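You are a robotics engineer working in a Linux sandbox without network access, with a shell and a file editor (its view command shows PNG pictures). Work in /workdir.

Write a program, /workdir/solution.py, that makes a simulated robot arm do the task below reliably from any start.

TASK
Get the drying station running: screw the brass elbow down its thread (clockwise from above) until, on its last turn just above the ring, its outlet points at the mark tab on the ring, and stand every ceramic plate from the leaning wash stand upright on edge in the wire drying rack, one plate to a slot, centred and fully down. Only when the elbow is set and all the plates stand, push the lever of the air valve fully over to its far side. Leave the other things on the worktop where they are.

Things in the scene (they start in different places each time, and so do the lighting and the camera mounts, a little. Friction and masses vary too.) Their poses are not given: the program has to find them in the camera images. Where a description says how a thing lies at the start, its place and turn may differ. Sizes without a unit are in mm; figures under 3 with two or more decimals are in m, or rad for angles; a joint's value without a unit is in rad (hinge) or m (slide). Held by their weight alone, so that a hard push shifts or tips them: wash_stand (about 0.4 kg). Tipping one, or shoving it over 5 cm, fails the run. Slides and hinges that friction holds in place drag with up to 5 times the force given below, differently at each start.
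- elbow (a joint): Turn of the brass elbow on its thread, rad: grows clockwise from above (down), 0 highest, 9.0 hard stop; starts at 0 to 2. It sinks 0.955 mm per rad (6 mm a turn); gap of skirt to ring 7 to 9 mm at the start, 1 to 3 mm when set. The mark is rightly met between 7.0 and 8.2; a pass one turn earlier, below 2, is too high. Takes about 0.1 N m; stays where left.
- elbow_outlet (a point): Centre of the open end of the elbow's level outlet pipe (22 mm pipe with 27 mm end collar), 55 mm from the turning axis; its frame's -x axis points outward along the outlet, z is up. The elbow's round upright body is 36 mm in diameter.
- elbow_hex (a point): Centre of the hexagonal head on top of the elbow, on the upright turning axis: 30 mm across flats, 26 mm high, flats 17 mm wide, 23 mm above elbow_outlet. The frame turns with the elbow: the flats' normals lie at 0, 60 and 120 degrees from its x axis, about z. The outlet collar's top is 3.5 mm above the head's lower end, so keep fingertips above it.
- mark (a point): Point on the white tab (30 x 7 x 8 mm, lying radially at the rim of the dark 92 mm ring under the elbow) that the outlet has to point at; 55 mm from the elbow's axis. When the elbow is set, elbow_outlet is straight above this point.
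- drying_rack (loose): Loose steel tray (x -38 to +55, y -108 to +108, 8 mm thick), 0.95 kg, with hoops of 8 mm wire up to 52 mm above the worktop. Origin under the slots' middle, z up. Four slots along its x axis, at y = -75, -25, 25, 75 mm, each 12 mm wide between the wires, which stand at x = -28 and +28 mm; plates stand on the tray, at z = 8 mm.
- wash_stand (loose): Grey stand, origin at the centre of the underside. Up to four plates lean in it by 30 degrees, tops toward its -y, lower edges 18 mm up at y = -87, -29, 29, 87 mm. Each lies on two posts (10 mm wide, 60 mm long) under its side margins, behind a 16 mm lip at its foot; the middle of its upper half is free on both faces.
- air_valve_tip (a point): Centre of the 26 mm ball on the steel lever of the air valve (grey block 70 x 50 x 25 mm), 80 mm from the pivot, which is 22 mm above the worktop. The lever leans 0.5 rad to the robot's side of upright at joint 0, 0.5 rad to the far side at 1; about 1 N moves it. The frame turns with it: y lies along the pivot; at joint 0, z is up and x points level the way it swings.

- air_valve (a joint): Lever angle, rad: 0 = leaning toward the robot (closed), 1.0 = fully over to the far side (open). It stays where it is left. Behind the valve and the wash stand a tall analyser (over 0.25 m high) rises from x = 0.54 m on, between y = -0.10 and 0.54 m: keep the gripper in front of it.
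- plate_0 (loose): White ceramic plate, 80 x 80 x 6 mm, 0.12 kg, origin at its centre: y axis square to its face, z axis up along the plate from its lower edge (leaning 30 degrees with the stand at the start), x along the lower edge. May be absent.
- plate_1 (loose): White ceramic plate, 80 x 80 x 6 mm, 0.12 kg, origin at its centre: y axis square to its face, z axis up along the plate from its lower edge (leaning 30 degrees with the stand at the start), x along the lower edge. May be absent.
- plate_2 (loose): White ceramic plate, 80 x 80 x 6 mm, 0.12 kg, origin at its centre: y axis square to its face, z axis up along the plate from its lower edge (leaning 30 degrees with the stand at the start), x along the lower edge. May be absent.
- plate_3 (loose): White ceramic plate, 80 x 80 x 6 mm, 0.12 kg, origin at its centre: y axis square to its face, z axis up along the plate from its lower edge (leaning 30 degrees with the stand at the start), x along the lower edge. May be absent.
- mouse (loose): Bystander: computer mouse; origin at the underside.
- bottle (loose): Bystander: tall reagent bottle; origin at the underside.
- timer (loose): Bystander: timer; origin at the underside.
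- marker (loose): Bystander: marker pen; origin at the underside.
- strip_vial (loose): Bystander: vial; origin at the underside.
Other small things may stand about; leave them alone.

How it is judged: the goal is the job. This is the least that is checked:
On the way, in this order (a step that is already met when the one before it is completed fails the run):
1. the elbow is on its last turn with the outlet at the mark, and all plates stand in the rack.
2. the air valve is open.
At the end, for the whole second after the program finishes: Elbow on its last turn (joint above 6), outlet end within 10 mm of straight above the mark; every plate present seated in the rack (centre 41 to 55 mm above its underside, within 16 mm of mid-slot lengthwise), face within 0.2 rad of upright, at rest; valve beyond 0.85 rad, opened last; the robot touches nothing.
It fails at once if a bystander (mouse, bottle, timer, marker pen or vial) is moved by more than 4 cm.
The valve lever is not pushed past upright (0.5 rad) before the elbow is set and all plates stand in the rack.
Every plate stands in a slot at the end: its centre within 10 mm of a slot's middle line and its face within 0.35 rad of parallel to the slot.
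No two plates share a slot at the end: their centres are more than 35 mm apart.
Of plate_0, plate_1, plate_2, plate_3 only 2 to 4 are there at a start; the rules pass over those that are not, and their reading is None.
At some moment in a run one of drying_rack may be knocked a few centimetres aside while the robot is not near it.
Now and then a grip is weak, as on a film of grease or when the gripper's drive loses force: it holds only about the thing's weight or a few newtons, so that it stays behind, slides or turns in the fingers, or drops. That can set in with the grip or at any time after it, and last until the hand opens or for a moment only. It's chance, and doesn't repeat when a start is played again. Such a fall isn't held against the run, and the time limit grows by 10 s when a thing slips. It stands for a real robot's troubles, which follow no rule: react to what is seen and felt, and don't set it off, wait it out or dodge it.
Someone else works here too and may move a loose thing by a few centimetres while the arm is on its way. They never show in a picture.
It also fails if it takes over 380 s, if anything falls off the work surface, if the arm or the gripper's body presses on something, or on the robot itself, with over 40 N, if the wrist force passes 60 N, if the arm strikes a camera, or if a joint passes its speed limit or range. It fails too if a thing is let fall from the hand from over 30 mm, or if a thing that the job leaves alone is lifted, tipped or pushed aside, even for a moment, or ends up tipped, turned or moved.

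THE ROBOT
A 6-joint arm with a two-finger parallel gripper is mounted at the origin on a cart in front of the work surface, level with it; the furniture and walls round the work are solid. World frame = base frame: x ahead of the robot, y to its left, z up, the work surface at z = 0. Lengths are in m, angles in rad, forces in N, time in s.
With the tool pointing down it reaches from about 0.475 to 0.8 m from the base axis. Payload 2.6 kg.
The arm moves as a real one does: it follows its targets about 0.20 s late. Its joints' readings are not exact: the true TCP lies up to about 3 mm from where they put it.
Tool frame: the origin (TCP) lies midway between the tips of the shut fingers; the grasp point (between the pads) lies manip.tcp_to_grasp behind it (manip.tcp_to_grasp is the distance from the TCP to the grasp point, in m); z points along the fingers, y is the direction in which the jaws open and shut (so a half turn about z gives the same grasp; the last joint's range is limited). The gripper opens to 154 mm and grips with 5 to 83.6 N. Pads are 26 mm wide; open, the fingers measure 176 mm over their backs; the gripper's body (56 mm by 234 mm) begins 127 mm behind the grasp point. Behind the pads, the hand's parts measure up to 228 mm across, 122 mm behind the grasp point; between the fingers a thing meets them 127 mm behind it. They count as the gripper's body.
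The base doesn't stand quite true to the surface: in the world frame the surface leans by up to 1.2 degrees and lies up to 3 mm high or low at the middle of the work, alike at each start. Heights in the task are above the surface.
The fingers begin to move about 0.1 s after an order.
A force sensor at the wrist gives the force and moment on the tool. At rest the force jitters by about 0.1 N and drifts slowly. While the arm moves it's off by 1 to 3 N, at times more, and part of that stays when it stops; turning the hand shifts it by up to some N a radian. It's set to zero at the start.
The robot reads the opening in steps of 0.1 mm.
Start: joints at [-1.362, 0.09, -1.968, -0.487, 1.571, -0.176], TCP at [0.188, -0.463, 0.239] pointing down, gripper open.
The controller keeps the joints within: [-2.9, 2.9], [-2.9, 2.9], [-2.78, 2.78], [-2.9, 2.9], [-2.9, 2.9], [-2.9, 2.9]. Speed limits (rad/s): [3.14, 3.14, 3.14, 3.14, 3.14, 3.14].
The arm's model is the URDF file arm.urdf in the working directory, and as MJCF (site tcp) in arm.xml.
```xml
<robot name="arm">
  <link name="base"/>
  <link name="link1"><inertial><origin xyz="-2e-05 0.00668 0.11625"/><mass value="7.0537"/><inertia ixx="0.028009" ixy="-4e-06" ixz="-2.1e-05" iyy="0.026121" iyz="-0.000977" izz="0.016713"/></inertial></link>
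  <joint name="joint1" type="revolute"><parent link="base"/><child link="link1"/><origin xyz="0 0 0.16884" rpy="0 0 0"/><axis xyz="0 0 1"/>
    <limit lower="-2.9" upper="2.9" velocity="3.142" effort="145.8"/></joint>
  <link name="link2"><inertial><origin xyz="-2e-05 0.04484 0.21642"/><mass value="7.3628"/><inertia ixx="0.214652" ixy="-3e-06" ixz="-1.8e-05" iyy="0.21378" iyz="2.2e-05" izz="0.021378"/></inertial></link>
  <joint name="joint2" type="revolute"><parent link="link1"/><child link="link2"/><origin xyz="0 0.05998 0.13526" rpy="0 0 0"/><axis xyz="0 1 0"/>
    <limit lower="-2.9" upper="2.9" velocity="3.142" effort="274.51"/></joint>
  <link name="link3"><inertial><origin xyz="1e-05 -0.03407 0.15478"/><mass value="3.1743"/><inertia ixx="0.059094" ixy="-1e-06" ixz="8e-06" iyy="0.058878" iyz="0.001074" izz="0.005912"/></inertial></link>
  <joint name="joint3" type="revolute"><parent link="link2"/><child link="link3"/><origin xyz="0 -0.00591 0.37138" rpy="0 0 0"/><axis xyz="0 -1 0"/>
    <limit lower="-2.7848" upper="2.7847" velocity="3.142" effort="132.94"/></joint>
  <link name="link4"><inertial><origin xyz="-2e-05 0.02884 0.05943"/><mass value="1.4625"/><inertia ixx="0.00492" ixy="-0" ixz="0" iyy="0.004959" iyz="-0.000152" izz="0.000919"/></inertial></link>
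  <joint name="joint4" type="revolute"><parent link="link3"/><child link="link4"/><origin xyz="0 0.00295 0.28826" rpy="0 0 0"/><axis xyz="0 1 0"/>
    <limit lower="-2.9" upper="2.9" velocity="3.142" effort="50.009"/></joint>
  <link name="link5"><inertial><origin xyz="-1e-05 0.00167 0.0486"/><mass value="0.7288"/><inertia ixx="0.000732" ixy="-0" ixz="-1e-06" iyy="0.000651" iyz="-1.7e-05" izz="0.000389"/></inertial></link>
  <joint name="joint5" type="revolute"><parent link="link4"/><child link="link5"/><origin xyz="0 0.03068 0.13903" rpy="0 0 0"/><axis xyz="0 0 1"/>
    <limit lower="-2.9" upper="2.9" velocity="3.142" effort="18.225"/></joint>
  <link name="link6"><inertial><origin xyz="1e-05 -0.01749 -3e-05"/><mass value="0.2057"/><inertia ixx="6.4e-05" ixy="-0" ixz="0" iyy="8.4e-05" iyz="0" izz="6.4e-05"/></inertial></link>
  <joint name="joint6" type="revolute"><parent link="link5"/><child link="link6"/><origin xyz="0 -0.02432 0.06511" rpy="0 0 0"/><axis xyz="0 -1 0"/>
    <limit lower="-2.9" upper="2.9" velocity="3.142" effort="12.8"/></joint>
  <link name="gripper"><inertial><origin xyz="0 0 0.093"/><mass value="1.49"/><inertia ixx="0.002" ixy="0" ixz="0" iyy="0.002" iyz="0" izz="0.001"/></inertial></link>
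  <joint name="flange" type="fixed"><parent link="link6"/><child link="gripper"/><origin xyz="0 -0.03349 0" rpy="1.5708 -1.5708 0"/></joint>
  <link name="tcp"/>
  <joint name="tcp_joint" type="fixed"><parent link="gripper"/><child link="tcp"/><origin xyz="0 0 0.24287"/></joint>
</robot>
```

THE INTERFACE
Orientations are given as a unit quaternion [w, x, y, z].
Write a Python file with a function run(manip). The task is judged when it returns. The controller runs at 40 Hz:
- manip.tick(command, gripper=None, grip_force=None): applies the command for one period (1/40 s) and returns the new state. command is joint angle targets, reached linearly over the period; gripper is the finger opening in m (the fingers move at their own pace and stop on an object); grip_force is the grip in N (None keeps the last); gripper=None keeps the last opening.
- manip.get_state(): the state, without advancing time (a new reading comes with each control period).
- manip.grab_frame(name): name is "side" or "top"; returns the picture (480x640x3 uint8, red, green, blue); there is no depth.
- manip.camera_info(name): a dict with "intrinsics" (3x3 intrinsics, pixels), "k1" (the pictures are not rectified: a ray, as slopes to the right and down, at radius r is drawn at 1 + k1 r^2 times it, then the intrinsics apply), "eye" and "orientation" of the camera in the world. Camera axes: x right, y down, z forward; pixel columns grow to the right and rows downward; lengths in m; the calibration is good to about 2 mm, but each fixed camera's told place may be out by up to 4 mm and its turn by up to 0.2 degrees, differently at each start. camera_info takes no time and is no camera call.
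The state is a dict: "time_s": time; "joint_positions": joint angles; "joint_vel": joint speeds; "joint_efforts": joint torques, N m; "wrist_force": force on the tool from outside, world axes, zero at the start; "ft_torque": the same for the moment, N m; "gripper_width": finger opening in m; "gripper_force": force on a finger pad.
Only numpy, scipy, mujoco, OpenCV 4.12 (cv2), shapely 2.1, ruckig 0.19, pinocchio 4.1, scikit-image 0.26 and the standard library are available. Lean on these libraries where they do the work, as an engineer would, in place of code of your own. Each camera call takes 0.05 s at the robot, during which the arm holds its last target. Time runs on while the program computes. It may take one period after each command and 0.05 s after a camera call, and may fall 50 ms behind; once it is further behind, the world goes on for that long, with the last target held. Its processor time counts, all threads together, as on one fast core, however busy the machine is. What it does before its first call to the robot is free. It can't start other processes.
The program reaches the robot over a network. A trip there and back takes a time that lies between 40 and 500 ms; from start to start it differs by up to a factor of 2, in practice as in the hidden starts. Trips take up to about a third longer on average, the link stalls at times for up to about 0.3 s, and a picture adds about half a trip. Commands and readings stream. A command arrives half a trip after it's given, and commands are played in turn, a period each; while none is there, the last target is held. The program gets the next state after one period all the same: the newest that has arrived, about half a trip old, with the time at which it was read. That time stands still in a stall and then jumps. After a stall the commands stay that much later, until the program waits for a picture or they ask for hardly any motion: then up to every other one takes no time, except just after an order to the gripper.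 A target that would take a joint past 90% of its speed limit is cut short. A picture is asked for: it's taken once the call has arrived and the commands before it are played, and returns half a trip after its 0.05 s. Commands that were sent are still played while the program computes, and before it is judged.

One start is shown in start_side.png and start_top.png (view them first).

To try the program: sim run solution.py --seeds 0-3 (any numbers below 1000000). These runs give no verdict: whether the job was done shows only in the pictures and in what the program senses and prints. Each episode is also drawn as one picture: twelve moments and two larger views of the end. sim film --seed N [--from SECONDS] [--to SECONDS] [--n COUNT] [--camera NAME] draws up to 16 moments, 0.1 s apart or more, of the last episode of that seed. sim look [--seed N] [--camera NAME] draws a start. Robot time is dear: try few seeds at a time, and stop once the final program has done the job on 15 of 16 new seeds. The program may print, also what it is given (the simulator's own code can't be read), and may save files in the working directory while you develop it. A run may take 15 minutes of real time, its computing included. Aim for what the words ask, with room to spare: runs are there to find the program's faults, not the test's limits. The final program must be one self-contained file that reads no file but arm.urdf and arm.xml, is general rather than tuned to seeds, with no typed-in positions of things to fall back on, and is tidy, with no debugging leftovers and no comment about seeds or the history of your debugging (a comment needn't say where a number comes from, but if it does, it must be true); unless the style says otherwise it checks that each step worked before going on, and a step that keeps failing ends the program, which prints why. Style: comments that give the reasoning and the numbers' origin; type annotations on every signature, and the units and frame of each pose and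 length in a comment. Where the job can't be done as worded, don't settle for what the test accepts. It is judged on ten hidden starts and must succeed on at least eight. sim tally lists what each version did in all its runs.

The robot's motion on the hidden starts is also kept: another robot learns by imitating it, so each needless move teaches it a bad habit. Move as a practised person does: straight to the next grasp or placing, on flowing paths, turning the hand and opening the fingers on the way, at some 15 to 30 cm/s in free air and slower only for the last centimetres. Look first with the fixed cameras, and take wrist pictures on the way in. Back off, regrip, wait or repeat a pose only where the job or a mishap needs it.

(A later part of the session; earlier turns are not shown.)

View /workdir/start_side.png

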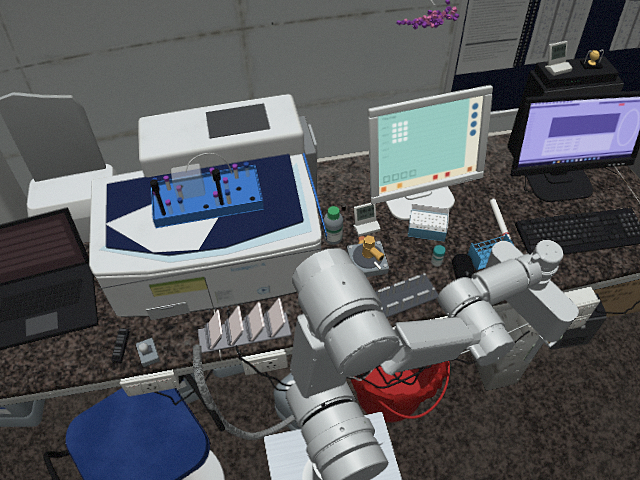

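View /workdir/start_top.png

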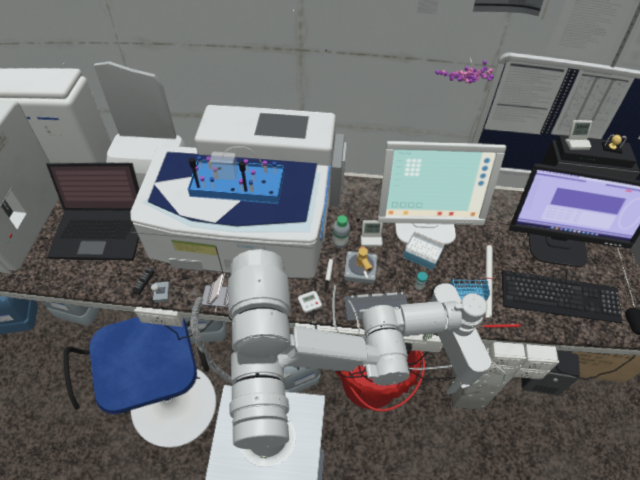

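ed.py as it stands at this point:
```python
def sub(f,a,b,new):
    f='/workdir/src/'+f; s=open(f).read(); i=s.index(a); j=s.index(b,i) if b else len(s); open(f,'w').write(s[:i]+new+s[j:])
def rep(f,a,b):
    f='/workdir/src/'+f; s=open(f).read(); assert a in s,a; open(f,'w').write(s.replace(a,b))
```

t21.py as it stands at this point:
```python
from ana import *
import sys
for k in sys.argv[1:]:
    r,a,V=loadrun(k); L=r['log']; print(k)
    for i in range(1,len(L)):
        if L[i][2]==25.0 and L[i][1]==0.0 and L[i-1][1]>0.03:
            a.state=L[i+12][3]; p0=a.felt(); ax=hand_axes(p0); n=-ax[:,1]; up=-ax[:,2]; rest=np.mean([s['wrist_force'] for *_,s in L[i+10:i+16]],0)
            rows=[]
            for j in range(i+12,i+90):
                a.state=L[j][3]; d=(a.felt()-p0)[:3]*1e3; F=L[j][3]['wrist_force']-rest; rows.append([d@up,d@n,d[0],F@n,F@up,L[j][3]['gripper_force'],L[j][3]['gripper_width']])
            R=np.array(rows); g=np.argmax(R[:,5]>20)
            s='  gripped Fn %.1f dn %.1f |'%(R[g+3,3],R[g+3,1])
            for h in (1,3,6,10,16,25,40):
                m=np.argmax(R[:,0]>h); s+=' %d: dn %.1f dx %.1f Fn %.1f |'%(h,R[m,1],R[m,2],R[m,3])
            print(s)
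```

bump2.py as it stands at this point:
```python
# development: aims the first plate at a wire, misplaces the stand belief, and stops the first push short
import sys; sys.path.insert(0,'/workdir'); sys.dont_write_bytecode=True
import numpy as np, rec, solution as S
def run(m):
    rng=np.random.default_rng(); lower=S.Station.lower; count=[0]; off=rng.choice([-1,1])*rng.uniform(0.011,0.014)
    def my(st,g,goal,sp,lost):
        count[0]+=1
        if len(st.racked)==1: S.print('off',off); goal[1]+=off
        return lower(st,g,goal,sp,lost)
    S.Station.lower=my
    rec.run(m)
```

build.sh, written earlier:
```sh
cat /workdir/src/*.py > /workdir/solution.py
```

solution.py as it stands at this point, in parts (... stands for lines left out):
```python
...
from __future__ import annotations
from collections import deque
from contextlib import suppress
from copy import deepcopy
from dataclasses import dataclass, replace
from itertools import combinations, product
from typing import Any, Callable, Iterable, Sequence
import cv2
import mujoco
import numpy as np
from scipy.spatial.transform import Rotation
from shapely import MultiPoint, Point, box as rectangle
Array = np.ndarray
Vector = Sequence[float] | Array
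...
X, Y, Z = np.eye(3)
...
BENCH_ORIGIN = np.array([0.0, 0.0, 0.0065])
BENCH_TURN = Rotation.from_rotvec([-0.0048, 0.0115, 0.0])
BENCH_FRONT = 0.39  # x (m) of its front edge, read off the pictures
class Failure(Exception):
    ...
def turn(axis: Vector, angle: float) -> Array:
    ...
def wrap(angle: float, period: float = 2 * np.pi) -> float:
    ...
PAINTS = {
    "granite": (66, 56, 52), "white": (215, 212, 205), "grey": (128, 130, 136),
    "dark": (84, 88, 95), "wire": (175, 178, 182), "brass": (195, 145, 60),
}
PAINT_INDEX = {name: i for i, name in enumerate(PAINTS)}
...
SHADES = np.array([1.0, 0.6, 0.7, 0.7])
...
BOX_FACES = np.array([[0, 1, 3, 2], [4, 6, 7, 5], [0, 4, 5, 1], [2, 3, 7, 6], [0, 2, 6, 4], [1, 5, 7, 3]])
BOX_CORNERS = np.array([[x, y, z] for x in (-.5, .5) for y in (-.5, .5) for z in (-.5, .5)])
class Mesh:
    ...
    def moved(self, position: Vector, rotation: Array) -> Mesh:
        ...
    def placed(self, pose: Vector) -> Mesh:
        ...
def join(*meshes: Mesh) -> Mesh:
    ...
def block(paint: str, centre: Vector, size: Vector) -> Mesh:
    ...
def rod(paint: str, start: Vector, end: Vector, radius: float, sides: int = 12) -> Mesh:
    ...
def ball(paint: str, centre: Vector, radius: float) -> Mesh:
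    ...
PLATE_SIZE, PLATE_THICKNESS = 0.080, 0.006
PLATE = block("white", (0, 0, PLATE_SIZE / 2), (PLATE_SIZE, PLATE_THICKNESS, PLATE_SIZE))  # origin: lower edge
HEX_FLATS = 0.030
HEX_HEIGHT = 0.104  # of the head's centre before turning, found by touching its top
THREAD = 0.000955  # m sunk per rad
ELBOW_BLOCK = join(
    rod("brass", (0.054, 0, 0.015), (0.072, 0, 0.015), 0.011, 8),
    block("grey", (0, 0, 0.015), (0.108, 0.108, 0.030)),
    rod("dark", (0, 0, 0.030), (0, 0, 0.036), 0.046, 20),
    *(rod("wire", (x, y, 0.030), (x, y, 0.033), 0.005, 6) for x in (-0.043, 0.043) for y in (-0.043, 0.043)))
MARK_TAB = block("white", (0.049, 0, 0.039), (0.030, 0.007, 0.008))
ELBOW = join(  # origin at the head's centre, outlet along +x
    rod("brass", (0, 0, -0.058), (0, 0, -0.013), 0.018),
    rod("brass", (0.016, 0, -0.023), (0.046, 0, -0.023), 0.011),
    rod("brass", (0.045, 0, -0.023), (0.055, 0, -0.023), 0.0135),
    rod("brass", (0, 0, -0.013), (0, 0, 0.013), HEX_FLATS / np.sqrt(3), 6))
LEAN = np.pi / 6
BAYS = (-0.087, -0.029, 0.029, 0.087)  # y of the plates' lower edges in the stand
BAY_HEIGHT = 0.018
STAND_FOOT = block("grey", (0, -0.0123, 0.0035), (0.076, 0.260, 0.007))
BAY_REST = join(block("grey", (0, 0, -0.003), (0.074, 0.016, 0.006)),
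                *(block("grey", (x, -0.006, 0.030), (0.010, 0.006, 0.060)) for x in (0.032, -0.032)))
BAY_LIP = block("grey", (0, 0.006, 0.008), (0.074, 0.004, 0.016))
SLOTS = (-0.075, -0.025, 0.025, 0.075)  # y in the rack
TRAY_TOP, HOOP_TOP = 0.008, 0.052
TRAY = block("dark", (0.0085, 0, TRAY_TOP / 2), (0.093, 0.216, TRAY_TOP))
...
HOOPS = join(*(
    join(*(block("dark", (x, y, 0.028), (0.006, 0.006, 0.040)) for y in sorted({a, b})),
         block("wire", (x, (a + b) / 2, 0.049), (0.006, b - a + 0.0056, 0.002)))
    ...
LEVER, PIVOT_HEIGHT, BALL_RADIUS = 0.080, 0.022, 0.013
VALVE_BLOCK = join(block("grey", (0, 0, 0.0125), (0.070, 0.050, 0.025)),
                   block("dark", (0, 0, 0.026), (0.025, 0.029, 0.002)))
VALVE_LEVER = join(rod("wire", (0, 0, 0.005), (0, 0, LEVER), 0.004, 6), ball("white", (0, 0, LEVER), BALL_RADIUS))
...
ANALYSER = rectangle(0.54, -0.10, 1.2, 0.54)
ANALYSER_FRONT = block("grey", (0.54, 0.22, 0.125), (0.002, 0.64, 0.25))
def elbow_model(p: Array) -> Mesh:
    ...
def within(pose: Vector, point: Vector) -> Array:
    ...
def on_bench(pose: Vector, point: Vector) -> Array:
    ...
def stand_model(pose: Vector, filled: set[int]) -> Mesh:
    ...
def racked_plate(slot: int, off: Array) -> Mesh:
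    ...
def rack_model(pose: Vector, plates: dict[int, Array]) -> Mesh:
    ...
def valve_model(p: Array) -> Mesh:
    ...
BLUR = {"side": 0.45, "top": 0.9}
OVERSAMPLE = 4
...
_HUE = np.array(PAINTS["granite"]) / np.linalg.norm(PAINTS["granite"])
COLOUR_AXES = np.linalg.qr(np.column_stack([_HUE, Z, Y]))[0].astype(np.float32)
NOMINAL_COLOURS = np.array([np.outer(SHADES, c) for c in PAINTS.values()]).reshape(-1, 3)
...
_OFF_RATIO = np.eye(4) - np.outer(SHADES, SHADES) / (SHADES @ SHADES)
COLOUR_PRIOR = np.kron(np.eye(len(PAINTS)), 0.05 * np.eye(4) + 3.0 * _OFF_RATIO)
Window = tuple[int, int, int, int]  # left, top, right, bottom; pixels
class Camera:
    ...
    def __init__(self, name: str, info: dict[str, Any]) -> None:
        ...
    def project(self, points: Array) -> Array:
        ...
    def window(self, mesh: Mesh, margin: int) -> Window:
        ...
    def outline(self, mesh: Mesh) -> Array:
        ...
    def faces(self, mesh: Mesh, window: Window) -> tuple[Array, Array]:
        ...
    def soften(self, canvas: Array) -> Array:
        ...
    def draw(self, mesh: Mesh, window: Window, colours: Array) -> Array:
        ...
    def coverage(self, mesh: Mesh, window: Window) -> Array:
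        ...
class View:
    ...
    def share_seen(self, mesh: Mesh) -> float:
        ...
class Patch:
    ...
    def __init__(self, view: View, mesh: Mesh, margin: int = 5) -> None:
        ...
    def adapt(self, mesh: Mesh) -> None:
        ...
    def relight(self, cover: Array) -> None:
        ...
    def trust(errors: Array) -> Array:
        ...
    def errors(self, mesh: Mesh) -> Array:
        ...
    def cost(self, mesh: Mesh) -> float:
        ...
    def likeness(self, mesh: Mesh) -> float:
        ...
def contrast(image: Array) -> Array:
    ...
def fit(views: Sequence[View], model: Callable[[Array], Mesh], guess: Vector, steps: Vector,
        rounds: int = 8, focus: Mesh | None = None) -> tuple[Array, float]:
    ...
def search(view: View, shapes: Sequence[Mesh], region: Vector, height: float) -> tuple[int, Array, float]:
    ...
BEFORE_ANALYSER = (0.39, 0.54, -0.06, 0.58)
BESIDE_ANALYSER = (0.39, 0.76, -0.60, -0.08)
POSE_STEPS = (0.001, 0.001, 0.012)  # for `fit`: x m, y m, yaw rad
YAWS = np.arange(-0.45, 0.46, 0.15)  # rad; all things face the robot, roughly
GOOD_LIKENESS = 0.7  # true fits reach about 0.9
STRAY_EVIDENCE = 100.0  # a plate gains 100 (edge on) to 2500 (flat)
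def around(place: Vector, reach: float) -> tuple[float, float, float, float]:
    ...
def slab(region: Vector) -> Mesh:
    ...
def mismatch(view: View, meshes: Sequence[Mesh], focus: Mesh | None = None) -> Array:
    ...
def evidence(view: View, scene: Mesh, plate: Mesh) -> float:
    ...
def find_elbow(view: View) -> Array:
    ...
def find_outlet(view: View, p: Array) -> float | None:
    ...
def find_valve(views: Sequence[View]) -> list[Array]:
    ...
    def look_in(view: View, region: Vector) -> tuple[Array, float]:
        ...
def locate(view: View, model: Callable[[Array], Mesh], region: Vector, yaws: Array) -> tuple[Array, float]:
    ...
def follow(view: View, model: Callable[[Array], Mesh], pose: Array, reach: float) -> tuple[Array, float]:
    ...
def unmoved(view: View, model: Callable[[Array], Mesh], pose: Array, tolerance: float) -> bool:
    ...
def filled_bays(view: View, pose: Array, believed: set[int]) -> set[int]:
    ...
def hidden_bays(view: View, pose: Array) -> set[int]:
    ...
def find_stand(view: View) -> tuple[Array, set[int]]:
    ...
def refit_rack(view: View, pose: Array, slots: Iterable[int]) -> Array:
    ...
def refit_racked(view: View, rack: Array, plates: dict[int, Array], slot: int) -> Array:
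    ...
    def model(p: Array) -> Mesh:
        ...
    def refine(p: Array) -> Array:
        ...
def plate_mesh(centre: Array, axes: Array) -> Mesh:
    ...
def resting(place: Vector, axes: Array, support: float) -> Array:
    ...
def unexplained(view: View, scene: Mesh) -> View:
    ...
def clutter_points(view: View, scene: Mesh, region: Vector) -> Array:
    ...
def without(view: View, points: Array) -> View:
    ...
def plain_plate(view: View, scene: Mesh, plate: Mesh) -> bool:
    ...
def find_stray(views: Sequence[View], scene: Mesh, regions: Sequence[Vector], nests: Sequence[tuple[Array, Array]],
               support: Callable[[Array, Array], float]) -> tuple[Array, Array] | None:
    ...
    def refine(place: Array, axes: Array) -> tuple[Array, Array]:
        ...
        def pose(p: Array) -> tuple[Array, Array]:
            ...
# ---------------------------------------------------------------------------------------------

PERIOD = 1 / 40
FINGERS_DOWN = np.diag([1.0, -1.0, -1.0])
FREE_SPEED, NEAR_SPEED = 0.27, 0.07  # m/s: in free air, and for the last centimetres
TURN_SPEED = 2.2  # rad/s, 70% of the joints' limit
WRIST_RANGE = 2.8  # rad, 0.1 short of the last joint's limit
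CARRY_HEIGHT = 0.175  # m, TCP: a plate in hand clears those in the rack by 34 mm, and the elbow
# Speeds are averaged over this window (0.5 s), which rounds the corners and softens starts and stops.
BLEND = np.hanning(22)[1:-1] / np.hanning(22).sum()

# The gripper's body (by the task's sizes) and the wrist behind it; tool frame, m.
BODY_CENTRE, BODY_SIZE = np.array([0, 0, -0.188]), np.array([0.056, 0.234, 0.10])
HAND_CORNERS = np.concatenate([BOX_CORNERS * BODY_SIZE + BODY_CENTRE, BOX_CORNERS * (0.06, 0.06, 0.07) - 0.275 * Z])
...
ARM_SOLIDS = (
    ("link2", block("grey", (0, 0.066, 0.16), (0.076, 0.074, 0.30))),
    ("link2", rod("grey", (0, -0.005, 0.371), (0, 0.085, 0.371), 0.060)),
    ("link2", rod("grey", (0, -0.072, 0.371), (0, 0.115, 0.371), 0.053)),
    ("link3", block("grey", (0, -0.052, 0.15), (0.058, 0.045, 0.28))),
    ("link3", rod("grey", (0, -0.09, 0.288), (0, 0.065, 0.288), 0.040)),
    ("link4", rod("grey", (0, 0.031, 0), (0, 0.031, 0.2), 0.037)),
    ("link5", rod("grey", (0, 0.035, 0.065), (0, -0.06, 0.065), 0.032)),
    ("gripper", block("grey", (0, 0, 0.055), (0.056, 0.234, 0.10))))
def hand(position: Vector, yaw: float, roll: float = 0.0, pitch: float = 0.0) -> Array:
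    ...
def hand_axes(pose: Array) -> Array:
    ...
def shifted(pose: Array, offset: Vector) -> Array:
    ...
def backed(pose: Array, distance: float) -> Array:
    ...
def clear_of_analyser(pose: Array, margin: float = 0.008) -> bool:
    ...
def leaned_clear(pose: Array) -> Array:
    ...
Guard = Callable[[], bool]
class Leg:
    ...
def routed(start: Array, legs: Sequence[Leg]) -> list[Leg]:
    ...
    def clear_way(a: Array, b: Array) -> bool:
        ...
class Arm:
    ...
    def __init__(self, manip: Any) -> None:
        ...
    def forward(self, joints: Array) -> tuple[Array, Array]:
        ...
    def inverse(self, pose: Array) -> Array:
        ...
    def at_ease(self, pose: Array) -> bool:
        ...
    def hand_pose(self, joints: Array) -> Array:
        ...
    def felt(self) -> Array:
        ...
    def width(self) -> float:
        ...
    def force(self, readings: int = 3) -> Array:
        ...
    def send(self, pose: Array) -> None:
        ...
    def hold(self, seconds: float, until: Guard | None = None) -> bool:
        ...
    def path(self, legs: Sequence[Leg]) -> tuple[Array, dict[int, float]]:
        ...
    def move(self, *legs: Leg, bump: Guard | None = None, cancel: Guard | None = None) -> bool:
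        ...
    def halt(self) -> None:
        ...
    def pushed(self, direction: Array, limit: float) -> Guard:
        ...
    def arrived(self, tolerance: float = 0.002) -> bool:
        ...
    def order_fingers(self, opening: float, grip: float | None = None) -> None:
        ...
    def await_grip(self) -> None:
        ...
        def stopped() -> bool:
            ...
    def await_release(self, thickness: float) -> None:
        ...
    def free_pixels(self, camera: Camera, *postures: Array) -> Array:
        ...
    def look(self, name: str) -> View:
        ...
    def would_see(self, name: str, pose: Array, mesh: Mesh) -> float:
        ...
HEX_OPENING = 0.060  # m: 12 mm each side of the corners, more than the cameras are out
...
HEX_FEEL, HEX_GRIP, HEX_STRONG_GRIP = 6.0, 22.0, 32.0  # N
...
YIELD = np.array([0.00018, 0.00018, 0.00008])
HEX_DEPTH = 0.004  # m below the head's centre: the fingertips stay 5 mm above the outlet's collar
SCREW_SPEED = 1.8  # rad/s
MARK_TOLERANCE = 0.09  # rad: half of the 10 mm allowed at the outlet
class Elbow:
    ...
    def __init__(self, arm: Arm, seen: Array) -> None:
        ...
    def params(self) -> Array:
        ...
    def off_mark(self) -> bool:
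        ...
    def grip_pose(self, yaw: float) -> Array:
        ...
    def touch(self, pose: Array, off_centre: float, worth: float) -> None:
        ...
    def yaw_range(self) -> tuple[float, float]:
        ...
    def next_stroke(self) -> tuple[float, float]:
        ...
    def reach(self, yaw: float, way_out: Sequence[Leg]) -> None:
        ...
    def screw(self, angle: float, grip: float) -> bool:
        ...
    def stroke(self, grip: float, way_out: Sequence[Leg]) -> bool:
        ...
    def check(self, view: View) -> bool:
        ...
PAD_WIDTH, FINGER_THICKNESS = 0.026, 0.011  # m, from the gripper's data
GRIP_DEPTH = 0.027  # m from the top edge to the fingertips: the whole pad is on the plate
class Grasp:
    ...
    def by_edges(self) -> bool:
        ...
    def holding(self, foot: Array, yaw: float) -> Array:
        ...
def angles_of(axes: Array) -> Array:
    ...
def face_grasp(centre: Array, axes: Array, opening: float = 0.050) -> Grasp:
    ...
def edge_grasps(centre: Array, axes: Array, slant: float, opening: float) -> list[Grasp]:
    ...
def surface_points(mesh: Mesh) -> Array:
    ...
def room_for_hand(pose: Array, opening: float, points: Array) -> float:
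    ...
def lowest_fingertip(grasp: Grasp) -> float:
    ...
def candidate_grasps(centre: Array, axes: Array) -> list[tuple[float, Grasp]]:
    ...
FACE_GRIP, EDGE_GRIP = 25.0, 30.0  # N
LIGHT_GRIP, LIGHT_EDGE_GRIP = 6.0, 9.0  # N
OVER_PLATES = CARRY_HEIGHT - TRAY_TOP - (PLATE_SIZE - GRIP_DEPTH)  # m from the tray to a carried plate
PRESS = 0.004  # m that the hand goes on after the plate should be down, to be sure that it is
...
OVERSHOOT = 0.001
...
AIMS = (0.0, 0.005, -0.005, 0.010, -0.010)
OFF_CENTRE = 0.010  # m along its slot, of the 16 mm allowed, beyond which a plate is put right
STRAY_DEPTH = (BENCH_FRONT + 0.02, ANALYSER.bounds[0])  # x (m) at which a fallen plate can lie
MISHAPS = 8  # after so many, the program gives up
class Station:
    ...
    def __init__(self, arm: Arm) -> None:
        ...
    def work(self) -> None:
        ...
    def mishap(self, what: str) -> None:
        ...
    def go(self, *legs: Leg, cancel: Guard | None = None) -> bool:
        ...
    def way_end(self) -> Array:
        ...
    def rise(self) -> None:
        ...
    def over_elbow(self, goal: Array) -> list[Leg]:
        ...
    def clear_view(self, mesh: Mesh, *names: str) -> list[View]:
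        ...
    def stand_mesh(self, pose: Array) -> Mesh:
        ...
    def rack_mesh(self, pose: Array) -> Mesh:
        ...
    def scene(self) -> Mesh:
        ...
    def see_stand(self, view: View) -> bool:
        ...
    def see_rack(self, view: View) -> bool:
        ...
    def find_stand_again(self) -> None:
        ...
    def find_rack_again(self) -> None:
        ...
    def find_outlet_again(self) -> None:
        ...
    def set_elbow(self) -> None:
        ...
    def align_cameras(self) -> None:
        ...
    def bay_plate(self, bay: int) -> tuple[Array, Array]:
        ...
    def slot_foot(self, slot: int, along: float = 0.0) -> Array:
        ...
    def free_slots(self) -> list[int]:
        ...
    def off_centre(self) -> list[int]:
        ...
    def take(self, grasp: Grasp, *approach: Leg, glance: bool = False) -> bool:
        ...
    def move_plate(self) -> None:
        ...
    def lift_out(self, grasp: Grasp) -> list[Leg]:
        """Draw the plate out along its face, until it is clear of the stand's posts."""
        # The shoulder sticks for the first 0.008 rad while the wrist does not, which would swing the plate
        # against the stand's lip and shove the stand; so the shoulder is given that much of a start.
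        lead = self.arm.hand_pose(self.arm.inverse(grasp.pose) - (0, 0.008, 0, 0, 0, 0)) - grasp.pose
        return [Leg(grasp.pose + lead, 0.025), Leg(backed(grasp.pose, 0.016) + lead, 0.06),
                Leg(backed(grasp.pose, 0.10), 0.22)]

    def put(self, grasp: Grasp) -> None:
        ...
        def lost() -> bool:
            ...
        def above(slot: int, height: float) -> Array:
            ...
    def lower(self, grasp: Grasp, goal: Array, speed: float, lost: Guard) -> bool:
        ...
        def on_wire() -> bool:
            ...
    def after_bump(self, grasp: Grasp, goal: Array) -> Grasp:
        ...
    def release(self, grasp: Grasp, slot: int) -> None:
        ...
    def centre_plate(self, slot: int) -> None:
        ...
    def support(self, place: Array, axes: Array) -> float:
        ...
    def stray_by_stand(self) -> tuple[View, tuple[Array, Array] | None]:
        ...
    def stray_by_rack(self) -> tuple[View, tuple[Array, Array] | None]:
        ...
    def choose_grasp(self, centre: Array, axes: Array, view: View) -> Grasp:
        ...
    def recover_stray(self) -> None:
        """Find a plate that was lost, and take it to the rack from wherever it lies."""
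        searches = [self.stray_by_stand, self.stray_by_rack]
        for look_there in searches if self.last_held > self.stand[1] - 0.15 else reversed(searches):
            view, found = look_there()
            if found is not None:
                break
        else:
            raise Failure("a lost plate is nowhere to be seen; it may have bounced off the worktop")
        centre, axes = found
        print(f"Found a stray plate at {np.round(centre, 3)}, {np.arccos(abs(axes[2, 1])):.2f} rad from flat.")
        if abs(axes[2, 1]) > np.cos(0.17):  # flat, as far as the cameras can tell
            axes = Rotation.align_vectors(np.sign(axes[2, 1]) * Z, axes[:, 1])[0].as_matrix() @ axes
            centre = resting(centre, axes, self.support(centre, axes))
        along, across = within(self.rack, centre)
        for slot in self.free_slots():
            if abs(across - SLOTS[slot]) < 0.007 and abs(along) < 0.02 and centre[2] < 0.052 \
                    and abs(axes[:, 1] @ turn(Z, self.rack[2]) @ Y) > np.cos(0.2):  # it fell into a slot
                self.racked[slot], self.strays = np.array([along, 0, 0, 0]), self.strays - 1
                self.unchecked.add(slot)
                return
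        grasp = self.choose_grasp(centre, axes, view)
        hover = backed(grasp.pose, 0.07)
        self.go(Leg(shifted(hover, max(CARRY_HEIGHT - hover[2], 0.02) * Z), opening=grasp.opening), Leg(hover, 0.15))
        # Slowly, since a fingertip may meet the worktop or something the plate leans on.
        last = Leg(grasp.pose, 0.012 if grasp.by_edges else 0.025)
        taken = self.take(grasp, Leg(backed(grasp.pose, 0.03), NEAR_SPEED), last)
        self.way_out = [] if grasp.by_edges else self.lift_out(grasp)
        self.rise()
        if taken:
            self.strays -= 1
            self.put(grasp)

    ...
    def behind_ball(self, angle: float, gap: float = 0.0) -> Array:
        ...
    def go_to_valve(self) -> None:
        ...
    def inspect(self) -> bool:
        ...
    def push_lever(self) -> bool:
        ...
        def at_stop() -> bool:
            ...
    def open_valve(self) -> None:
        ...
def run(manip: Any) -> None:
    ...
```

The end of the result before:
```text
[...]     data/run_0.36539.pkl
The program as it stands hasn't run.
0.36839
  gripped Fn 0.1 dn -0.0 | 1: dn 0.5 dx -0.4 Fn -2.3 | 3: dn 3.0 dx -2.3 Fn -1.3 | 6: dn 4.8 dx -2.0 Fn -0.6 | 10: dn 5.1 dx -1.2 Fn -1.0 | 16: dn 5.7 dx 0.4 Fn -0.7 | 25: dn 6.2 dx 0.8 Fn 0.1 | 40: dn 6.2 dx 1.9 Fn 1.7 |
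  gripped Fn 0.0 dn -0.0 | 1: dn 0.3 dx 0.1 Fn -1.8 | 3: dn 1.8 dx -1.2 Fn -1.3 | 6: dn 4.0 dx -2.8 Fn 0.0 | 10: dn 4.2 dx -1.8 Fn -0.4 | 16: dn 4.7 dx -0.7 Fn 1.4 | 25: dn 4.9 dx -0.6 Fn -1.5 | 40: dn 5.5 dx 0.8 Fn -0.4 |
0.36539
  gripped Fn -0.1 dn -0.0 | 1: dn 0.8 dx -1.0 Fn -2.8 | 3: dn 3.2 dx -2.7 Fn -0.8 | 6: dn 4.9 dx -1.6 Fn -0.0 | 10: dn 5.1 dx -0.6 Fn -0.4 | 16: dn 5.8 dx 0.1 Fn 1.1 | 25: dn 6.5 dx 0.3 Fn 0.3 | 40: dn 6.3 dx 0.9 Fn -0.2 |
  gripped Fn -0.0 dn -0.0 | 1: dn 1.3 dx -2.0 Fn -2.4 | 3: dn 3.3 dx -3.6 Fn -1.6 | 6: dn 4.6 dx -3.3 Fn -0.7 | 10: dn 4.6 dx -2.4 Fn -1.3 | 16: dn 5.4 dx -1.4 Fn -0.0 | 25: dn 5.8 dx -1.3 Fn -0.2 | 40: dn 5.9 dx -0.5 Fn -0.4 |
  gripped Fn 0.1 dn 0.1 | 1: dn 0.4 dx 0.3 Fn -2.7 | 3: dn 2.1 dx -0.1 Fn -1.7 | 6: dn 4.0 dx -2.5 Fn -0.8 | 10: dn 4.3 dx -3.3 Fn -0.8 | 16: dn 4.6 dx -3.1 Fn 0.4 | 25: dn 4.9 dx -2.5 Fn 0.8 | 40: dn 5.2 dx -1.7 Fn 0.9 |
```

```bash
cd /workdir && python - <<'E'
from ed import *
sub('i_job.py','        # The shoulder sticks for','    def put(','''        # The two big joints stick at first while the wrist does not, which would swing the plate against
        # the stand's lip and shove the stand; so they are given a start.
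        start, end = self.arm.inverse(grasp.pose), self.arm.inverse(backed(grasp.pose, 0.016))
        lead = self.arm.hand_pose(start + np.clip(end - start, -STICKING, STICKING)) - grasp.pose
        return [Leg(grasp.pose + lead, 0.04), Leg(backed(grasp.pose, 0.016) + lead, 0.06),
                Leg(backed(grasp.pose, 0.10), 0.22)]

''')
rep('f_arm.py','CARRY_HEIGHT =','''STICKING = np.array([0.012, 0.004, 0, 0, 0, 0])  # rad that joints fall behind as they start, by their readings
CARRY_HEIGHT =''')
E
sh build.sh; awk 'length>120' solution.py; (cat rec.py; echo "# b") > rec_b.py; sim run rec_b.py --seeds 102,701 | cut -c1-200 | grep -E "seed.*ran|peaks|follow ..side|Mishap|Done|data/"; sim tally | tail -2; python t21.py 0.36539 0.38114
```

```text
seed 102: ran (51.17 s, 1.0 s of it while the program computed)
  peaks (forces smoothed over 0.04 s; joint_speed as a share of its limit): {'wrist_N': 30.0, 'joint_speed': 0.71}; upsets: ['drying_rack was moved 26 mm at 2.2 s']
    13.5     follow ('side', 0.95, [-0.0, -0.0, -1.5])
    22.5     follow ('side', 0.95, [-0.2, 0.3, -1.0])
    31.1     follow ('side', 0.95, [0.2, 0.5, 2.9])
    41.1     follow ('side', 0.93, [0.2, 0.2, -1.9])
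    49.8 Done: the outlet is +0.01 rad from the mark, the plates stand +3, -2, -2 mm from mid-slot, and the valve is open.
    data/run_0.36539.pkl
seed 701: ran (71.15 s, 1.08 s of it while the program computed)
  peaks (forces smoothed over 0.04 s; joint_speed as a share of its limit): {'wrist_N': 27.58, 'joint_speed': 0.75}; upsets: ['drying_rack was moved 23 mm at 2.1 s', 'drying_rack knocked at 51.0 s']
    15.5     follow ('side', 0.96, [0.0, -0.0, -0.4])
    26.1     follow ('side', 0.96, [0.1, 0.1, 1.5])
    36.5     follow ('side', 0.95, [0.1, 0.3, 1.1])
    47.9     follow ('side', 0.94, [0.2, -0.3, -3.4])
    60.2     follow ('side', 0.93, [0.2, 1.1, -1.0])
    69.7 Done: the outlet is +0.02 rad from the mark, the plates stand +5, +1, +2, +1 mm from mid-slot, and the valve is open.
    data/run_0.38114.pkl
version 30, rec_b.py: 2 runs, on seeds 102,701; peak wrist force 30 N, highest fall 0 mm, largest shift of a thing to be left alone 1 mm
The program as it stands hasn't run.
0.36539
  gripped Fn -0.1 dn 0.0 | 1: dn -0.3 dx -1.7 Fn 0.8 | 3: dn -0.4 dx -2.9 Fn 1.3 | 6: dn -0.9 dx -1.7 Fn 0.5 | 10: dn -1.1 dx -0.9 Fn 0.2 | 16: dn -0.9 dx 0.0 Fn -0.1 | 25: dn -0.3 dx 0.3 Fn 0.3 | 40: dn 0.2 dx 0.6 Fn 0.5 |
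  gripped Fn 0.0 dn -0.0 | 1: dn -0.5 dx -0.6 Fn -0.1 | 3: dn -1.0 dx -1.3 Fn -0.0 | 6: dn -1.3 dx -1.6 Fn 1.5 | 10: dn -1.4 dx -0.8 Fn 1.0 | 16: dn -1.6 dx 0.3 Fn 1.6 | 25: dn -1.2 dx 0.7 Fn -0.7 | 40: dn -0.7 dx 1.2 Fn 0.1 |
  gripped Fn 0.0 dn -0.0 | 1: dn -0.8 dx 0.4 Fn 0.1 | 3: dn -1.2 dx 0.6 Fn 0.3 | 6: dn -1.3 dx 0.1 Fn 2.2 | 10: dn -2.4 dx -1.1 Fn -0.0 | 16: dn -2.4 dx -1.1 Fn -0.8 | 25: dn -2.2 dx -0.8 Fn -1.0 | 40: dn -1.3 dx -0.5 Fn -0.8 |
0.38114
  gripped Fn -0.1 dn -0.0 | 1: dn -0.4 dx -1.6 Fn -0.3 | 3: dn -0.9 dx -1.9 Fn -1.0 | 6: dn -1.2 dx -2.7 Fn 0.5 | 10: dn -1.2 dx -2.8 Fn 0.7 | 16: dn -1.3 dx -2.3 Fn -0.8 | 25: dn -0.8 dx -2.5 Fn 0.5 | 40: dn 0.2 dx -2.2 Fn -0.5 |
  gripped Fn -0.1 dn -0.0 | 1: dn -0.1 dx -0.2 Fn 0.4 | 3: dn -0.5 dx 0.0 Fn 1.8 | 6: dn -1.1 dx -0.4 Fn 0.5 | 10: dn -1.3 dx -1.4 Fn 1.4 | 16: dn -1.4 dx -2.9 Fn 2.2 | 25: dn -1.3 dx -2.9 Fn 0.4 | 40: dn -0.6 dx -2.9 Fn 0.2 |
  gripped Fn 0.0 dn 0.0 | 1: dn -0.1 dx 0.6 Fn -0.2 | 3: dn -1.1 dx 1.6 Fn -0.1 | 6: dn -1.1 dx 1.6 Fn -0.1 | 10: dn -1.4 dx 1.9 Fn 2.8 | 16: dn -1.5 dx 1.7 Fn 3.0 | 25: dn -2.1 dx -0.7 Fn 1.8 | 40: dn -2.2 dx -2.7 Fn 0.2 |
  gripped Fn 0.3 dn 0.2 | 1: dn -0.4 dx 1.0 Fn 0.6 | 3: dn -0.6 dx 1.8 Fn -0.1 | 6: dn -1.2 dx 3.2 Fn -0.4 | 10: dn -1.2 dx 3.9 Fn 0.8 | 16: dn -1.2 dx 5.2 Fn 0.3 | 25: dn -1.2 dx 5.9 Fn -0.4 | 40: dn -1.2 dx 5.4 Fn -0.3 |
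```

```bash
cd /workdir && echo "# c" >> bump2.py && sim run bump2.py --seeds 30 | cut -c1-200 | grep -vE "drawn|follow|unmoved.*True|refit"; sim tally | tail -2; python - <<'E'
import ast,re,collections,tokenize,io
s=open('/workdir/solution.py').read(); t=ast.parse(s)
for n in ast.walk(t):
    if isinstance(n,ast.FunctionDef) and (n.returns is None or any(a.annotation is None and a.arg!='self' for a in n.args.args+n.args.kwonlyargs+([n.args.vararg] if n.args.vararg else []))): print('annot',n.name)
c=collections.Counter(k.string for k in tokenize.generate_tokens(io.StringIO(s).readline) if k.type==1)
defs=set()
for n in ast.walk(t):
    if isinstance(n,(ast.FunctionDef,ast.ClassDef)): defs.add(n.name)
    if isinstance(n,ast.Name) and isinstance(n.ctx,ast.Store): defs.add(n.id)
    if isinstance(n,ast.alias): defs.add(n.asname or n.name)
print([d for d in defs if c[d]<2], re.findall(r'(?i).*(?:seed|debug|todo).*',s))
E
sed -n '/^# The job/,/def mishap/p;/def see_stand/,/def find_outlet_again/p;/def move_plate/,/def centre_plate/p' solution.py
```

```text
seed 30: ran (53.92 s, 0.79 s of it while the program computed)
  peaks (forces smoothed over 0.04 s; joint_speed as a share of its limit): {'wrist_N': 25.15, 'joint_speed': 0.72}
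  printed:
    30.4 off 0.01129136203341015
    31.8 Mishap: the plate met a wire of the rack.
    34.6 The rack has moved by 6 mm.
    35.8 off 0.01129136203341015
    36.9 Mishap: the plate met a wire of the rack.
    41.0 off 0.01129136203341015
    52.4 Done: the outlet is +0.03 rad from the mark, the plates stand +6, -2 mm from mid-slot, and the valve is open.
    data/run_0.40179.pkl
1 run
version 31, bump2.py: 1 runs, on seeds 30; peak wrist force 25 N, highest fall 0 mm, largest shift of a thing to be left alone 3 mm
The program as it stands hasn't run.
['run', 'annotations'] []
# The job
# ---------------------------------------------------------------------------------------------

# The arm is stiff (15 N/mm) and hears of a touch 0.4 s late. So a plate is carried firmly but put
# down in a light grip, in which it slides up if it meets the tray or a wire. Held by its edges it
# rests on the pads' corners only, and needs more.
FACE_GRIP, EDGE_GRIP = 25.0, 30.0  # N
LIGHT_GRIP, LIGHT_EDGE_GRIP = 6.0, 9.0  # N
OVER_PLATES = CARRY_HEIGHT - TRAY_TOP - (PLATE_SIZE - GRIP_DEPTH)  # m from the tray to a carried plate
PRESS = 0.004  # m that the hand goes on after the plate should be down, to be sure that it is
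# Coming from the stand, the readings show the hand 1.6 mm past the slot's middle as the plate enters,
# and on it at the end. Aiming this much (m) short shares that out.
OVERSHOOT = 0.001
# m across the slot, tried in turn if a plate meets a wire. The wires' round shoulders guide in a plate
# that is up to 6 mm off, so steps of 5 mm do not pass over the slot.
AIMS = (0.0, 0.005, -0.005, 0.010, -0.010)
OFF_CENTRE = 0.010  # m along its slot, of the 16 mm allowed, beyond which a plate is put right
STRAY_DEPTH = (BENCH_FRONT + 0.02, ANALYSER.bounds[0])  # x (m) at which a fallen plate can lie
MISHAPS = 8  # after so many, the program gives up


class Station:
    """What is known about the worktop, and the steps of the job."""

    def __init__(self, arm: Arm) -> None:
        self.arm = arm
        top, side = arm.look("top"), arm.look("side")
        # Each camera is out by some mm. Both see the valve: moving each by half their disagreement
        # makes them agree, and takes out part of the error.
        by_top, by_side = find_valve([top, side])
        half = (by_side - by_top)[:2] / 2
        top.camera.eye[:2] += half
        side.camera.eye[:2] -= half
        self.valve = (by_top + by_side) / 2  # as in `valve_model`
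        self.early_views = [top]  # they show the worktop before anything can have fallen on it
        self.elbow = Elbow(arm, find_elbow(top))
        self.stand, self.bays = find_stand(side)  # (x, y, yaw), and the bays with a plate
        self.doubtful = hidden_bays(side, self.stand)  # bays not yet seen well
        self.rack: Array | None = None  # (x, y, yaw); the arm hides it at the start
        self.racked: dict[int, Array] = {}  # as in `rack_model`
        self.unchecked: set[int] = set()  # slots whose plate has not been seen since it was put there
        self.strays = 0  # plates that are neither in the stand nor in the rack
        self.last_held = 0.0  # y (m) at which a plate was last in hand or in its place
        # m that things by the stand lie farther out than they look, as the first plate racked shows.
        self.depth_error: float | None = None
        self.way_out: list[Leg] = []  # out of the last step; it is run into the next move
        self.mishaps = 0

    def work(self) -> None:
        """Do whatever is still wanting, mishaps first, and open the valve once nothing is."""
        self.set_elbow()
        while True:
            if self.strays:
                self.recover_stray()
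            elif self.elbow.off_mark():
                self.mishap(f"the outlet is {self.elbow.to_go:.2f} rad from the mark")
                self.set_elbow()
            elif self.off_centre():
                self.centre_plate(self.off_centre()[0])
            elif self.bays:
                self.move_plate()
            elif self.inspect():
                break
        self.open_valve()
        # A knock on the rack meanwhile may have slid plates along their slots.
        self.see_rack(self.arm.look("top"))
        while self.off_centre():
            self.rise()
            self.centre_plate(self.off_centre()[0])
            self.find_rack_again()
        if self.strays:
            raise Failure("a plate has left the rack since the valve was opened")
        offsets = ", ".join(f"{off[0] * 1000:+.0f}" for off in self.racked.values())
        print(f"Done: the outlet is {self.elbow.to_go:+.2f} rad from the mark, the plates stand {offsets} mm "
              "from mid-slot, and the valve is open.")

    def mishap(self, what: str) -> None:
    def see_stand(self, view: View) -> bool:
        """Update the stand and its plates from the side camera's `view`; False if it does not show well."""
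        pose, likeness = follow(view, self.stand_mesh, self.stand, 0.008)
        if likeness < GOOD_LIKENESS or view.share_seen(self.stand_mesh(pose)) < 0.45:
            return False
        self.stand = pose
        shown = self.doubtful - hidden_bays(view, pose)
        if shown and not self.strays:  # one lying askew in a bay must not pass for one that leans there properly
            self.bays = (self.bays - shown) | (filled_bays(view, pose, self.bays) & shown)
            self.doubtful -= shown
        return True

    def see_rack(self, view: View) -> bool:
        """Update the rack and its plates from the top camera's `view`; False if it does not show well."""
        if not self.elbow.confirmed:
            self.elbow.check(view)
        if self.rack is None:
            pose, likeness = locate(view, self.rack_mesh, BESIDE_ANALYSER, YAWS)
        else:
            pose, likeness = follow(view, self.rack_mesh, self.rack, 0.002)
        if view.share_seen(self.rack_mesh(pose)) < 0.6 or likeness < 0.55:
            return False
        if self.racked:
            pose = refit_rack(view, pose, self.racked)
        knocked = self.rack is not None and np.linalg.norm((pose - self.rack)[:2]) > 0.004
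        if knocked:
            self.unchecked = set(self.racked)
        for slot in sorted(self.unchecked):
            # The ends of its bright top edge tell where a plate stands; both must show, with room to spare.
            top_edge = block("white", (0, SLOTS[slot], TRAY_TOP + PLATE_SIZE), (PLATE_SIZE + 0.03, 0.012, 0.002))
            if view.share_seen(top_edge.placed(pose)) < 0.97:
                continue
            self.unchecked.discard(slot)
            self.racked[slot] = refit_racked(view, pose, self.racked, slot)
            others = {s: off for s, off in self.racked.items() if s != slot}
            if evidence(view, rack_model(pose, others), racked_plate(slot, self.racked[slot]).placed(pose)) < 10:
                self.mishap("a plate is missing from its slot")
                self.racked, self.strays, self.last_held = others, self.strays + 1, pose[1]
        if likeness < GOOD_LIKENESS:  # it may be better now that the plates are drawn where they stand
            likeness = fit([view], self.rack_mesh, pose, POSE_STEPS, 2)[1]
        if likeness < GOOD_LIKENESS and not self.strays:
            return False
        if knocked:
            print(f"The rack has moved by {np.linalg.norm((pose - self.rack)[:2]) * 1000:.0f} mm.")
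        if self.depth_error is None and self.racked and not self.unchecked:
            undisturbed = not knocked and self.mishaps == 0
            self.depth_error = float(np.clip(self.racked[max(self.racked)][0], -0.008, 0.008)) if undisturbed else 0.0
        if self.rack is None:
            self.early_views.append(view)
        self.rack = pose
        return True

    def find_stand_again(self) -> None:
        """Step aside for a full view of the stand."""
        if not self.see_stand(*self.clear_view(self.stand_mesh(self.stand), "side")):
            raise Failure("the wash stand is not to be seen")

    def find_rack_again(self) -> None:
        """Step aside for a full view of the rack."""
        where = slab(BESIDE_ANALYSER)
        if self.rack is not None:  # with its plates, and 5 cm further to either side
            where = block("white", (0, 0, 0.045), (0.09, 0.32, 0.09)).placed(self.rack)
        if not self.see_rack(*self.clear_view(where, "top")):
            raise Failure("the drying rack is not to be seen")

    def find_outlet_again(self) -> None:
    def move_plate(self) -> None:
        """Take a plate from the stand to the rack."""
        arm = self.arm
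        bay = min(self.bays)  # plates lean towards the lower bays, so this one has none in its way
        grasp = face_grasp(*self.bay_plate(bay))
        hover = backed(grasp.pose, 0.06)
        self.go(Leg(shifted(hover, (0, -0.05, 0.04)), opening=grasp.opening), Leg(hover, 0.2))
        if not unmoved(arm.look("side"), self.stand_mesh, self.stand, 0.005):
            self.mishap("the wash stand is not where it was")
            self.find_stand_again()
            return
        taken = self.take(grasp, Leg(backed(grasp.pose, 0.04), 0.12), Leg(grasp.pose, NEAR_SPEED), glance=True)
        self.way_out = self.lift_out(grasp)
        self.bays.discard(bay)
        if taken:
            self.doubtful.discard(bay)
            self.put(replace(grasp, foot=grasp.foot + (self.depth_error or 0.0) * X))
        elif bay in self.doubtful:  # there may never have been one
            self.find_stand_again()
        else:  # it may have been disturbed, so it is looked for afresh
            self.strays, self.last_held = self.strays + 1, grasp.pose[1]

    def lift_out(self, grasp: Grasp) -> list[Leg]:
        """Draw the plate out along its face, until it is clear of the stand's posts."""
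        # The two big joints stick at first while the wrist does not, which would swing the plate against
        # the stand's lip and shove the stand; so they are given a start.
        start, end = self.arm.inverse(grasp.pose), self.arm.inverse(backed(grasp.pose, 0.016))
        lead = self.arm.hand_pose(start + np.clip(end - start, -STICKING, STICKING)) - grasp.pose
        return [Leg(grasp.pose + lead, 0.04), Leg(backed(grasp.pose, 0.016) + lead, 0.06),
                Leg(backed(grasp.pose, 0.10), 0.22)]

    def put(self, grasp: Grasp) -> None:
        """Stand the plate in hand in the rack, or count it as a stray if it is lost on the way."""
        arm = self.arm

        def lost() -> bool:
            """Whether the fingers have closed on nothing; until they have, notes where the hand is."""
            if arm.width >= grasp.thickness / 2:
                self.last_held = arm.felt()[1]
            return arm.width < grasp.thickness / 2

        def above(slot: int, height: float) -> Array:
            """The hand pose with the plate's lower edge `height` (m) above the tray in `slot`."""
            pose = grasp.holding(self.slot_foot(slot) + height * Z, self.rack[2])
            # Leaned away from the analyser, the plate lands on a corner and the tray squares it in the fingers.
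            return pose if grasp.by_edges else leaned_clear(pose)

        if self.rack is None:
            self.find_rack_again()
        retry, misses = False, 0
        while not lost():
            slot = self.free_slots()[0] if grasp.slot is None else grasp.slot
            hover = above(max(slot, 1), OVER_PLATES)  # over slot 0 the arm would hide the rack
            if grasp.by_edges:  # turned, but tipped only after the look
                hover = hand(hover[:3], hover[3])
            if not self.go(*self.over_elbow(hover), Leg(hover), cancel=lost):
                break
            if not retry and not unmoved(arm.look("top"), self.rack_mesh, self.rack, 0.0025):
                self.mishap("the rack is not where it was")
            elif lost():
                break
            else:
                goal = shifted(above(slot, -PRESS), turn(Z, self.rack[2]) @ Y * (AIMS[misses] + OVERSHOOT))
                if self.lower(grasp, goal, NEAR_SPEED / 2 if retry or grasp.by_edges else NEAR_SPEED, lost):
                    self.release(grasp, slot)
                    return
                if lost():
                    break
                self.mishap("the plate met a wire of the rack")
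                grasp, misses = self.after_bump(grasp, goal), misses + 1
                if misses == len(AIMS):
                    raise Failure("a plate will not go into its slot")
            aimed_at, retry = self.slot_foot(slot), True
            self.find_rack_again()
            if np.linalg.norm(self.slot_foot(slot) - aimed_at) > 0.012:  # more than a miss can push it
                misses = 0
        self.mishap("the plate slipped out of the fingers")
        self.strays += 1

    def lower(self, grasp: Grasp, goal: Array, speed: float, lost: Guard) -> bool:
        """Lower the hand to `goal`, in the slot at `speed` (m/s); False if the plate lands on a wire or is `lost`."""
        arm = self.arm
        if grasp.by_edges:
            arm.move(Leg(shifted(goal, OVER_PLATES * Z)))
            arm.hold(0.8, arm.arrived)
        arm.grip = LIGHT_EDGE_GRIP if grasp.by_edges else LIGHT_GRIP
        touched, pressed = arm.pushed(Z, 4.5), arm.pushed(Z, 7.0)

        def on_wire() -> bool:
            """A plate meets the wires 48 mm above the goal, or sooner if it has slid down in the fingers."""
            height = arm.felt()[2] - goal[2]
            # Higher up, the brisk motion alone reads as up to 4.5 N. Lower down, the plate is in the slot.
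            return pressed() if height > 0.055 else height > 0.036 and touched()

        legs = Leg(shifted(goal, (OVER_PLATES - 0.01) * Z), 0.15), Leg(shifted(goal, 0.065 * Z), 0.15), Leg(goal, speed)
        if not arm.move(*legs, bump=lambda: lost() or on_wire()):
            return False
        arm.hold(0.8, lambda: arm.felt()[2] < goal[2] + PRESS + 0.002)
        return not lost()

    def after_bump(self, grasp: Grasp, goal: Array) -> Grasp:
        """The grasp after the plate, on the hand's way to `goal`, has met a wire and slid up in the fingers."""
        arm, lowest = self.arm, self.arm.felt()[2]
        for _ in range(24):  # the arm's overshoot shows only now
            arm.send(arm.pose)
            lowest = min(lowest, arm.felt()[2])
        arm.grip = EDGE_GRIP if grasp.by_edges else FACE_GRIP
        # However far it has slid, the fingertips must stay some 1 cm short of the tray.
        most = max(0.0, -grasp.foot[2] - PRESS - (PAD_WIDTH / 2 if grasp.by_edges else 0.0) - 0.01)
        slid = np.clip(HOOP_TOP - TRAY_TOP - (lowest - goal[2] - PRESS), 0.0, most)
        return replace(grasp, foot=grasp.foot + slid * Z)

    def release(self, grasp: Grasp, slot: int) -> None:
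        """Let go of the plate in `slot`."""
        arm = self.arm
        arm.order_fingers(grasp.thickness + 0.022)
        self.racked[slot] = np.zeros(4)
        self.unchecked.add(slot)
        self.see_stand(arm.look("side"))  # while the fingers open
        arm.await_release(grasp.thickness)
        clear = TRAY_TOP + PLATE_SIZE + 0.034  # m: well above the plates, since the path's corner is rounded
        self.way_out = [Leg(shifted(arm.pose, (clear - arm.pose[2]) * Z), 0.2)]
        if grasp.by_edges:
            self.rise()

    def centre_plate(self, slot: int) -> None:
```

```bash
cd /workdir && python - <<'E'
from ed import *
rep('i_job.py','''        searches = [self.stray_by_stand''','''        if self.rack is None:
            self.find_rack_again()
        searches = [self.stray_by_stand''')
E
sh build.sh; md5sum solution.py && sim run solution.py --seeds 800-803 | cut -c1-220 | grep -vE "printed:|drawn"
```

```bash
cd /workdir && sim run solution.py --seeds 804-807 | cut -c1-220 | grep -vE "printed:|drawn"; sim tally | tail -1
```

```text
0f4734944bf08310e1079294eeb96733  solution.py
seed 800: ran (44.72 s, 0.84 s of it while the program computed)
  peaks (forces smoothed over 0.04 s; joint_speed as a share of its limit): {'wrist_N': 28.82, 'joint_speed': 0.7}; upsets: ['drying_rack was moved 15 mm at 2.1 s']
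    Done: the outlet is +0.01 rad from the mark, the plates stand +7, -0 mm from mid-slot, and the valve is open.
seed 801: ran (44.83 s, 0.72 s of it while the program computed)
  peaks (forces smoothed over 0.04 s; joint_speed as a share of its limit): {'wrist_N': 17.71, 'joint_speed': 0.72}; upsets: ['drying_rack knocked at 25.1 s']
    The rack has moved by 36 mm.
    Done: the outlet is +0.02 rad from the mark, the plates stand -0, +6 mm from mid-slot, and the valve is open.
seed 802: ran (56.13 s, 1.0 s of it while the program computed)
  peaks (forces smoothed over 0.04 s; joint_speed as a share of its limit): {'wrist_N': 23.48, 'joint_speed': 0.71}; upsets: ['drying_rack knocked at 32.4 s']
    Mishap: the rack is not where it was.
    The rack has moved by 42 mm.
    Mishap: a plate stands +12 mm from the middle of its slot.
    Done: the outlet is +0.03 rad from the mark, the plates stand +8, +0 mm from mid-slot, and the valve is open.
seed 803: ran (43.26 s, 0.81 s of it while the program computed)
  peaks (forces smoothed over 0.04 s; joint_speed as a share of its limit): {'wrist_N': 30.85, 'joint_speed': 0.7}; upsets: ['drying_rack knocked at 12.9 s', 'drying_rack was moved 28 mm at 15.4 s']
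    Done: the outlet is +0.01 rad from the mark, the plates stand +2, +0 mm from mid-slot, and the valve is open.
4 run
```

```text
seed 804: ran (55.25 s, 1.13 s of it while the program computed)
  peaks (forces smoothed over 0.04 s; joint_speed as a share of its limit): {'wrist_N': 28.64, 'joint_speed': 0.74}; upsets: ['drying_rack was moved 20 mm at 1.8 s', 'drying_rack knocked at 48.4 s']
    The rack has moved by 32 mm.
    Done: the outlet is +0.01 rad from the mark, the plates stand +7, +6, +4 mm from mid-slot, and the valve is open.
seed 805: ran (95.21 s, 1.37 s of it while the program computed)
  peaks (forces smoothed over 0.04 s; joint_speed as a share of its limit): {'wrist_N': 22.2, 'joint_speed': 0.7}; upsets: ['drying_rack knocked at 46.3 s']
    The rack has moved by 15 mm.
    Mishap: a plate stands +26 mm from the middle of its slot.
    Mishap: a plate stands +16 mm from the middle of its slot.
    Mishap: a plate stands -21 mm from the middle of its slot.
    Mishap: a plate stands -16 mm from the middle of its slot.
    Done: the outlet is +0.02 rad from the mark, the plates stand +3, +2, -3, -4 mm from mid-slot, and the valve is open.
seed 806: ran (54.42 s, 0.98 s of it while the program computed)
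  peaks (forces smoothed over 0.04 s; joint_speed as a share of its limit): {'wrist_N': 20.77, 'joint_speed': 0.73}
    Done: the outlet is +0.03 rad from the mark, the plates stand +8, -2, -2 mm from mid-slot, and the valve is open.
seed 807: ran (54.16 s, 0.92 s of it while the program computed)
  peaks (forces smoothed over 0.04 s; joint_speed as a share of its limit): {'wrist_N': 24.75, 'joint_speed': 0.73}; upsets: ['drying_rack was moved 32 mm at 2.1 s']
    Done: the outlet is +0.00 rad from the mark, the plates stand +3, -2, -1 mm from mid-slot, and the valve is open.
4 run
version 32, solution.py as it stands: 8 runs, on seeds 800-807; peak wrist force 31 N, highest fall 0 mm, largest shift of a thing to be left alone 14 mm
```

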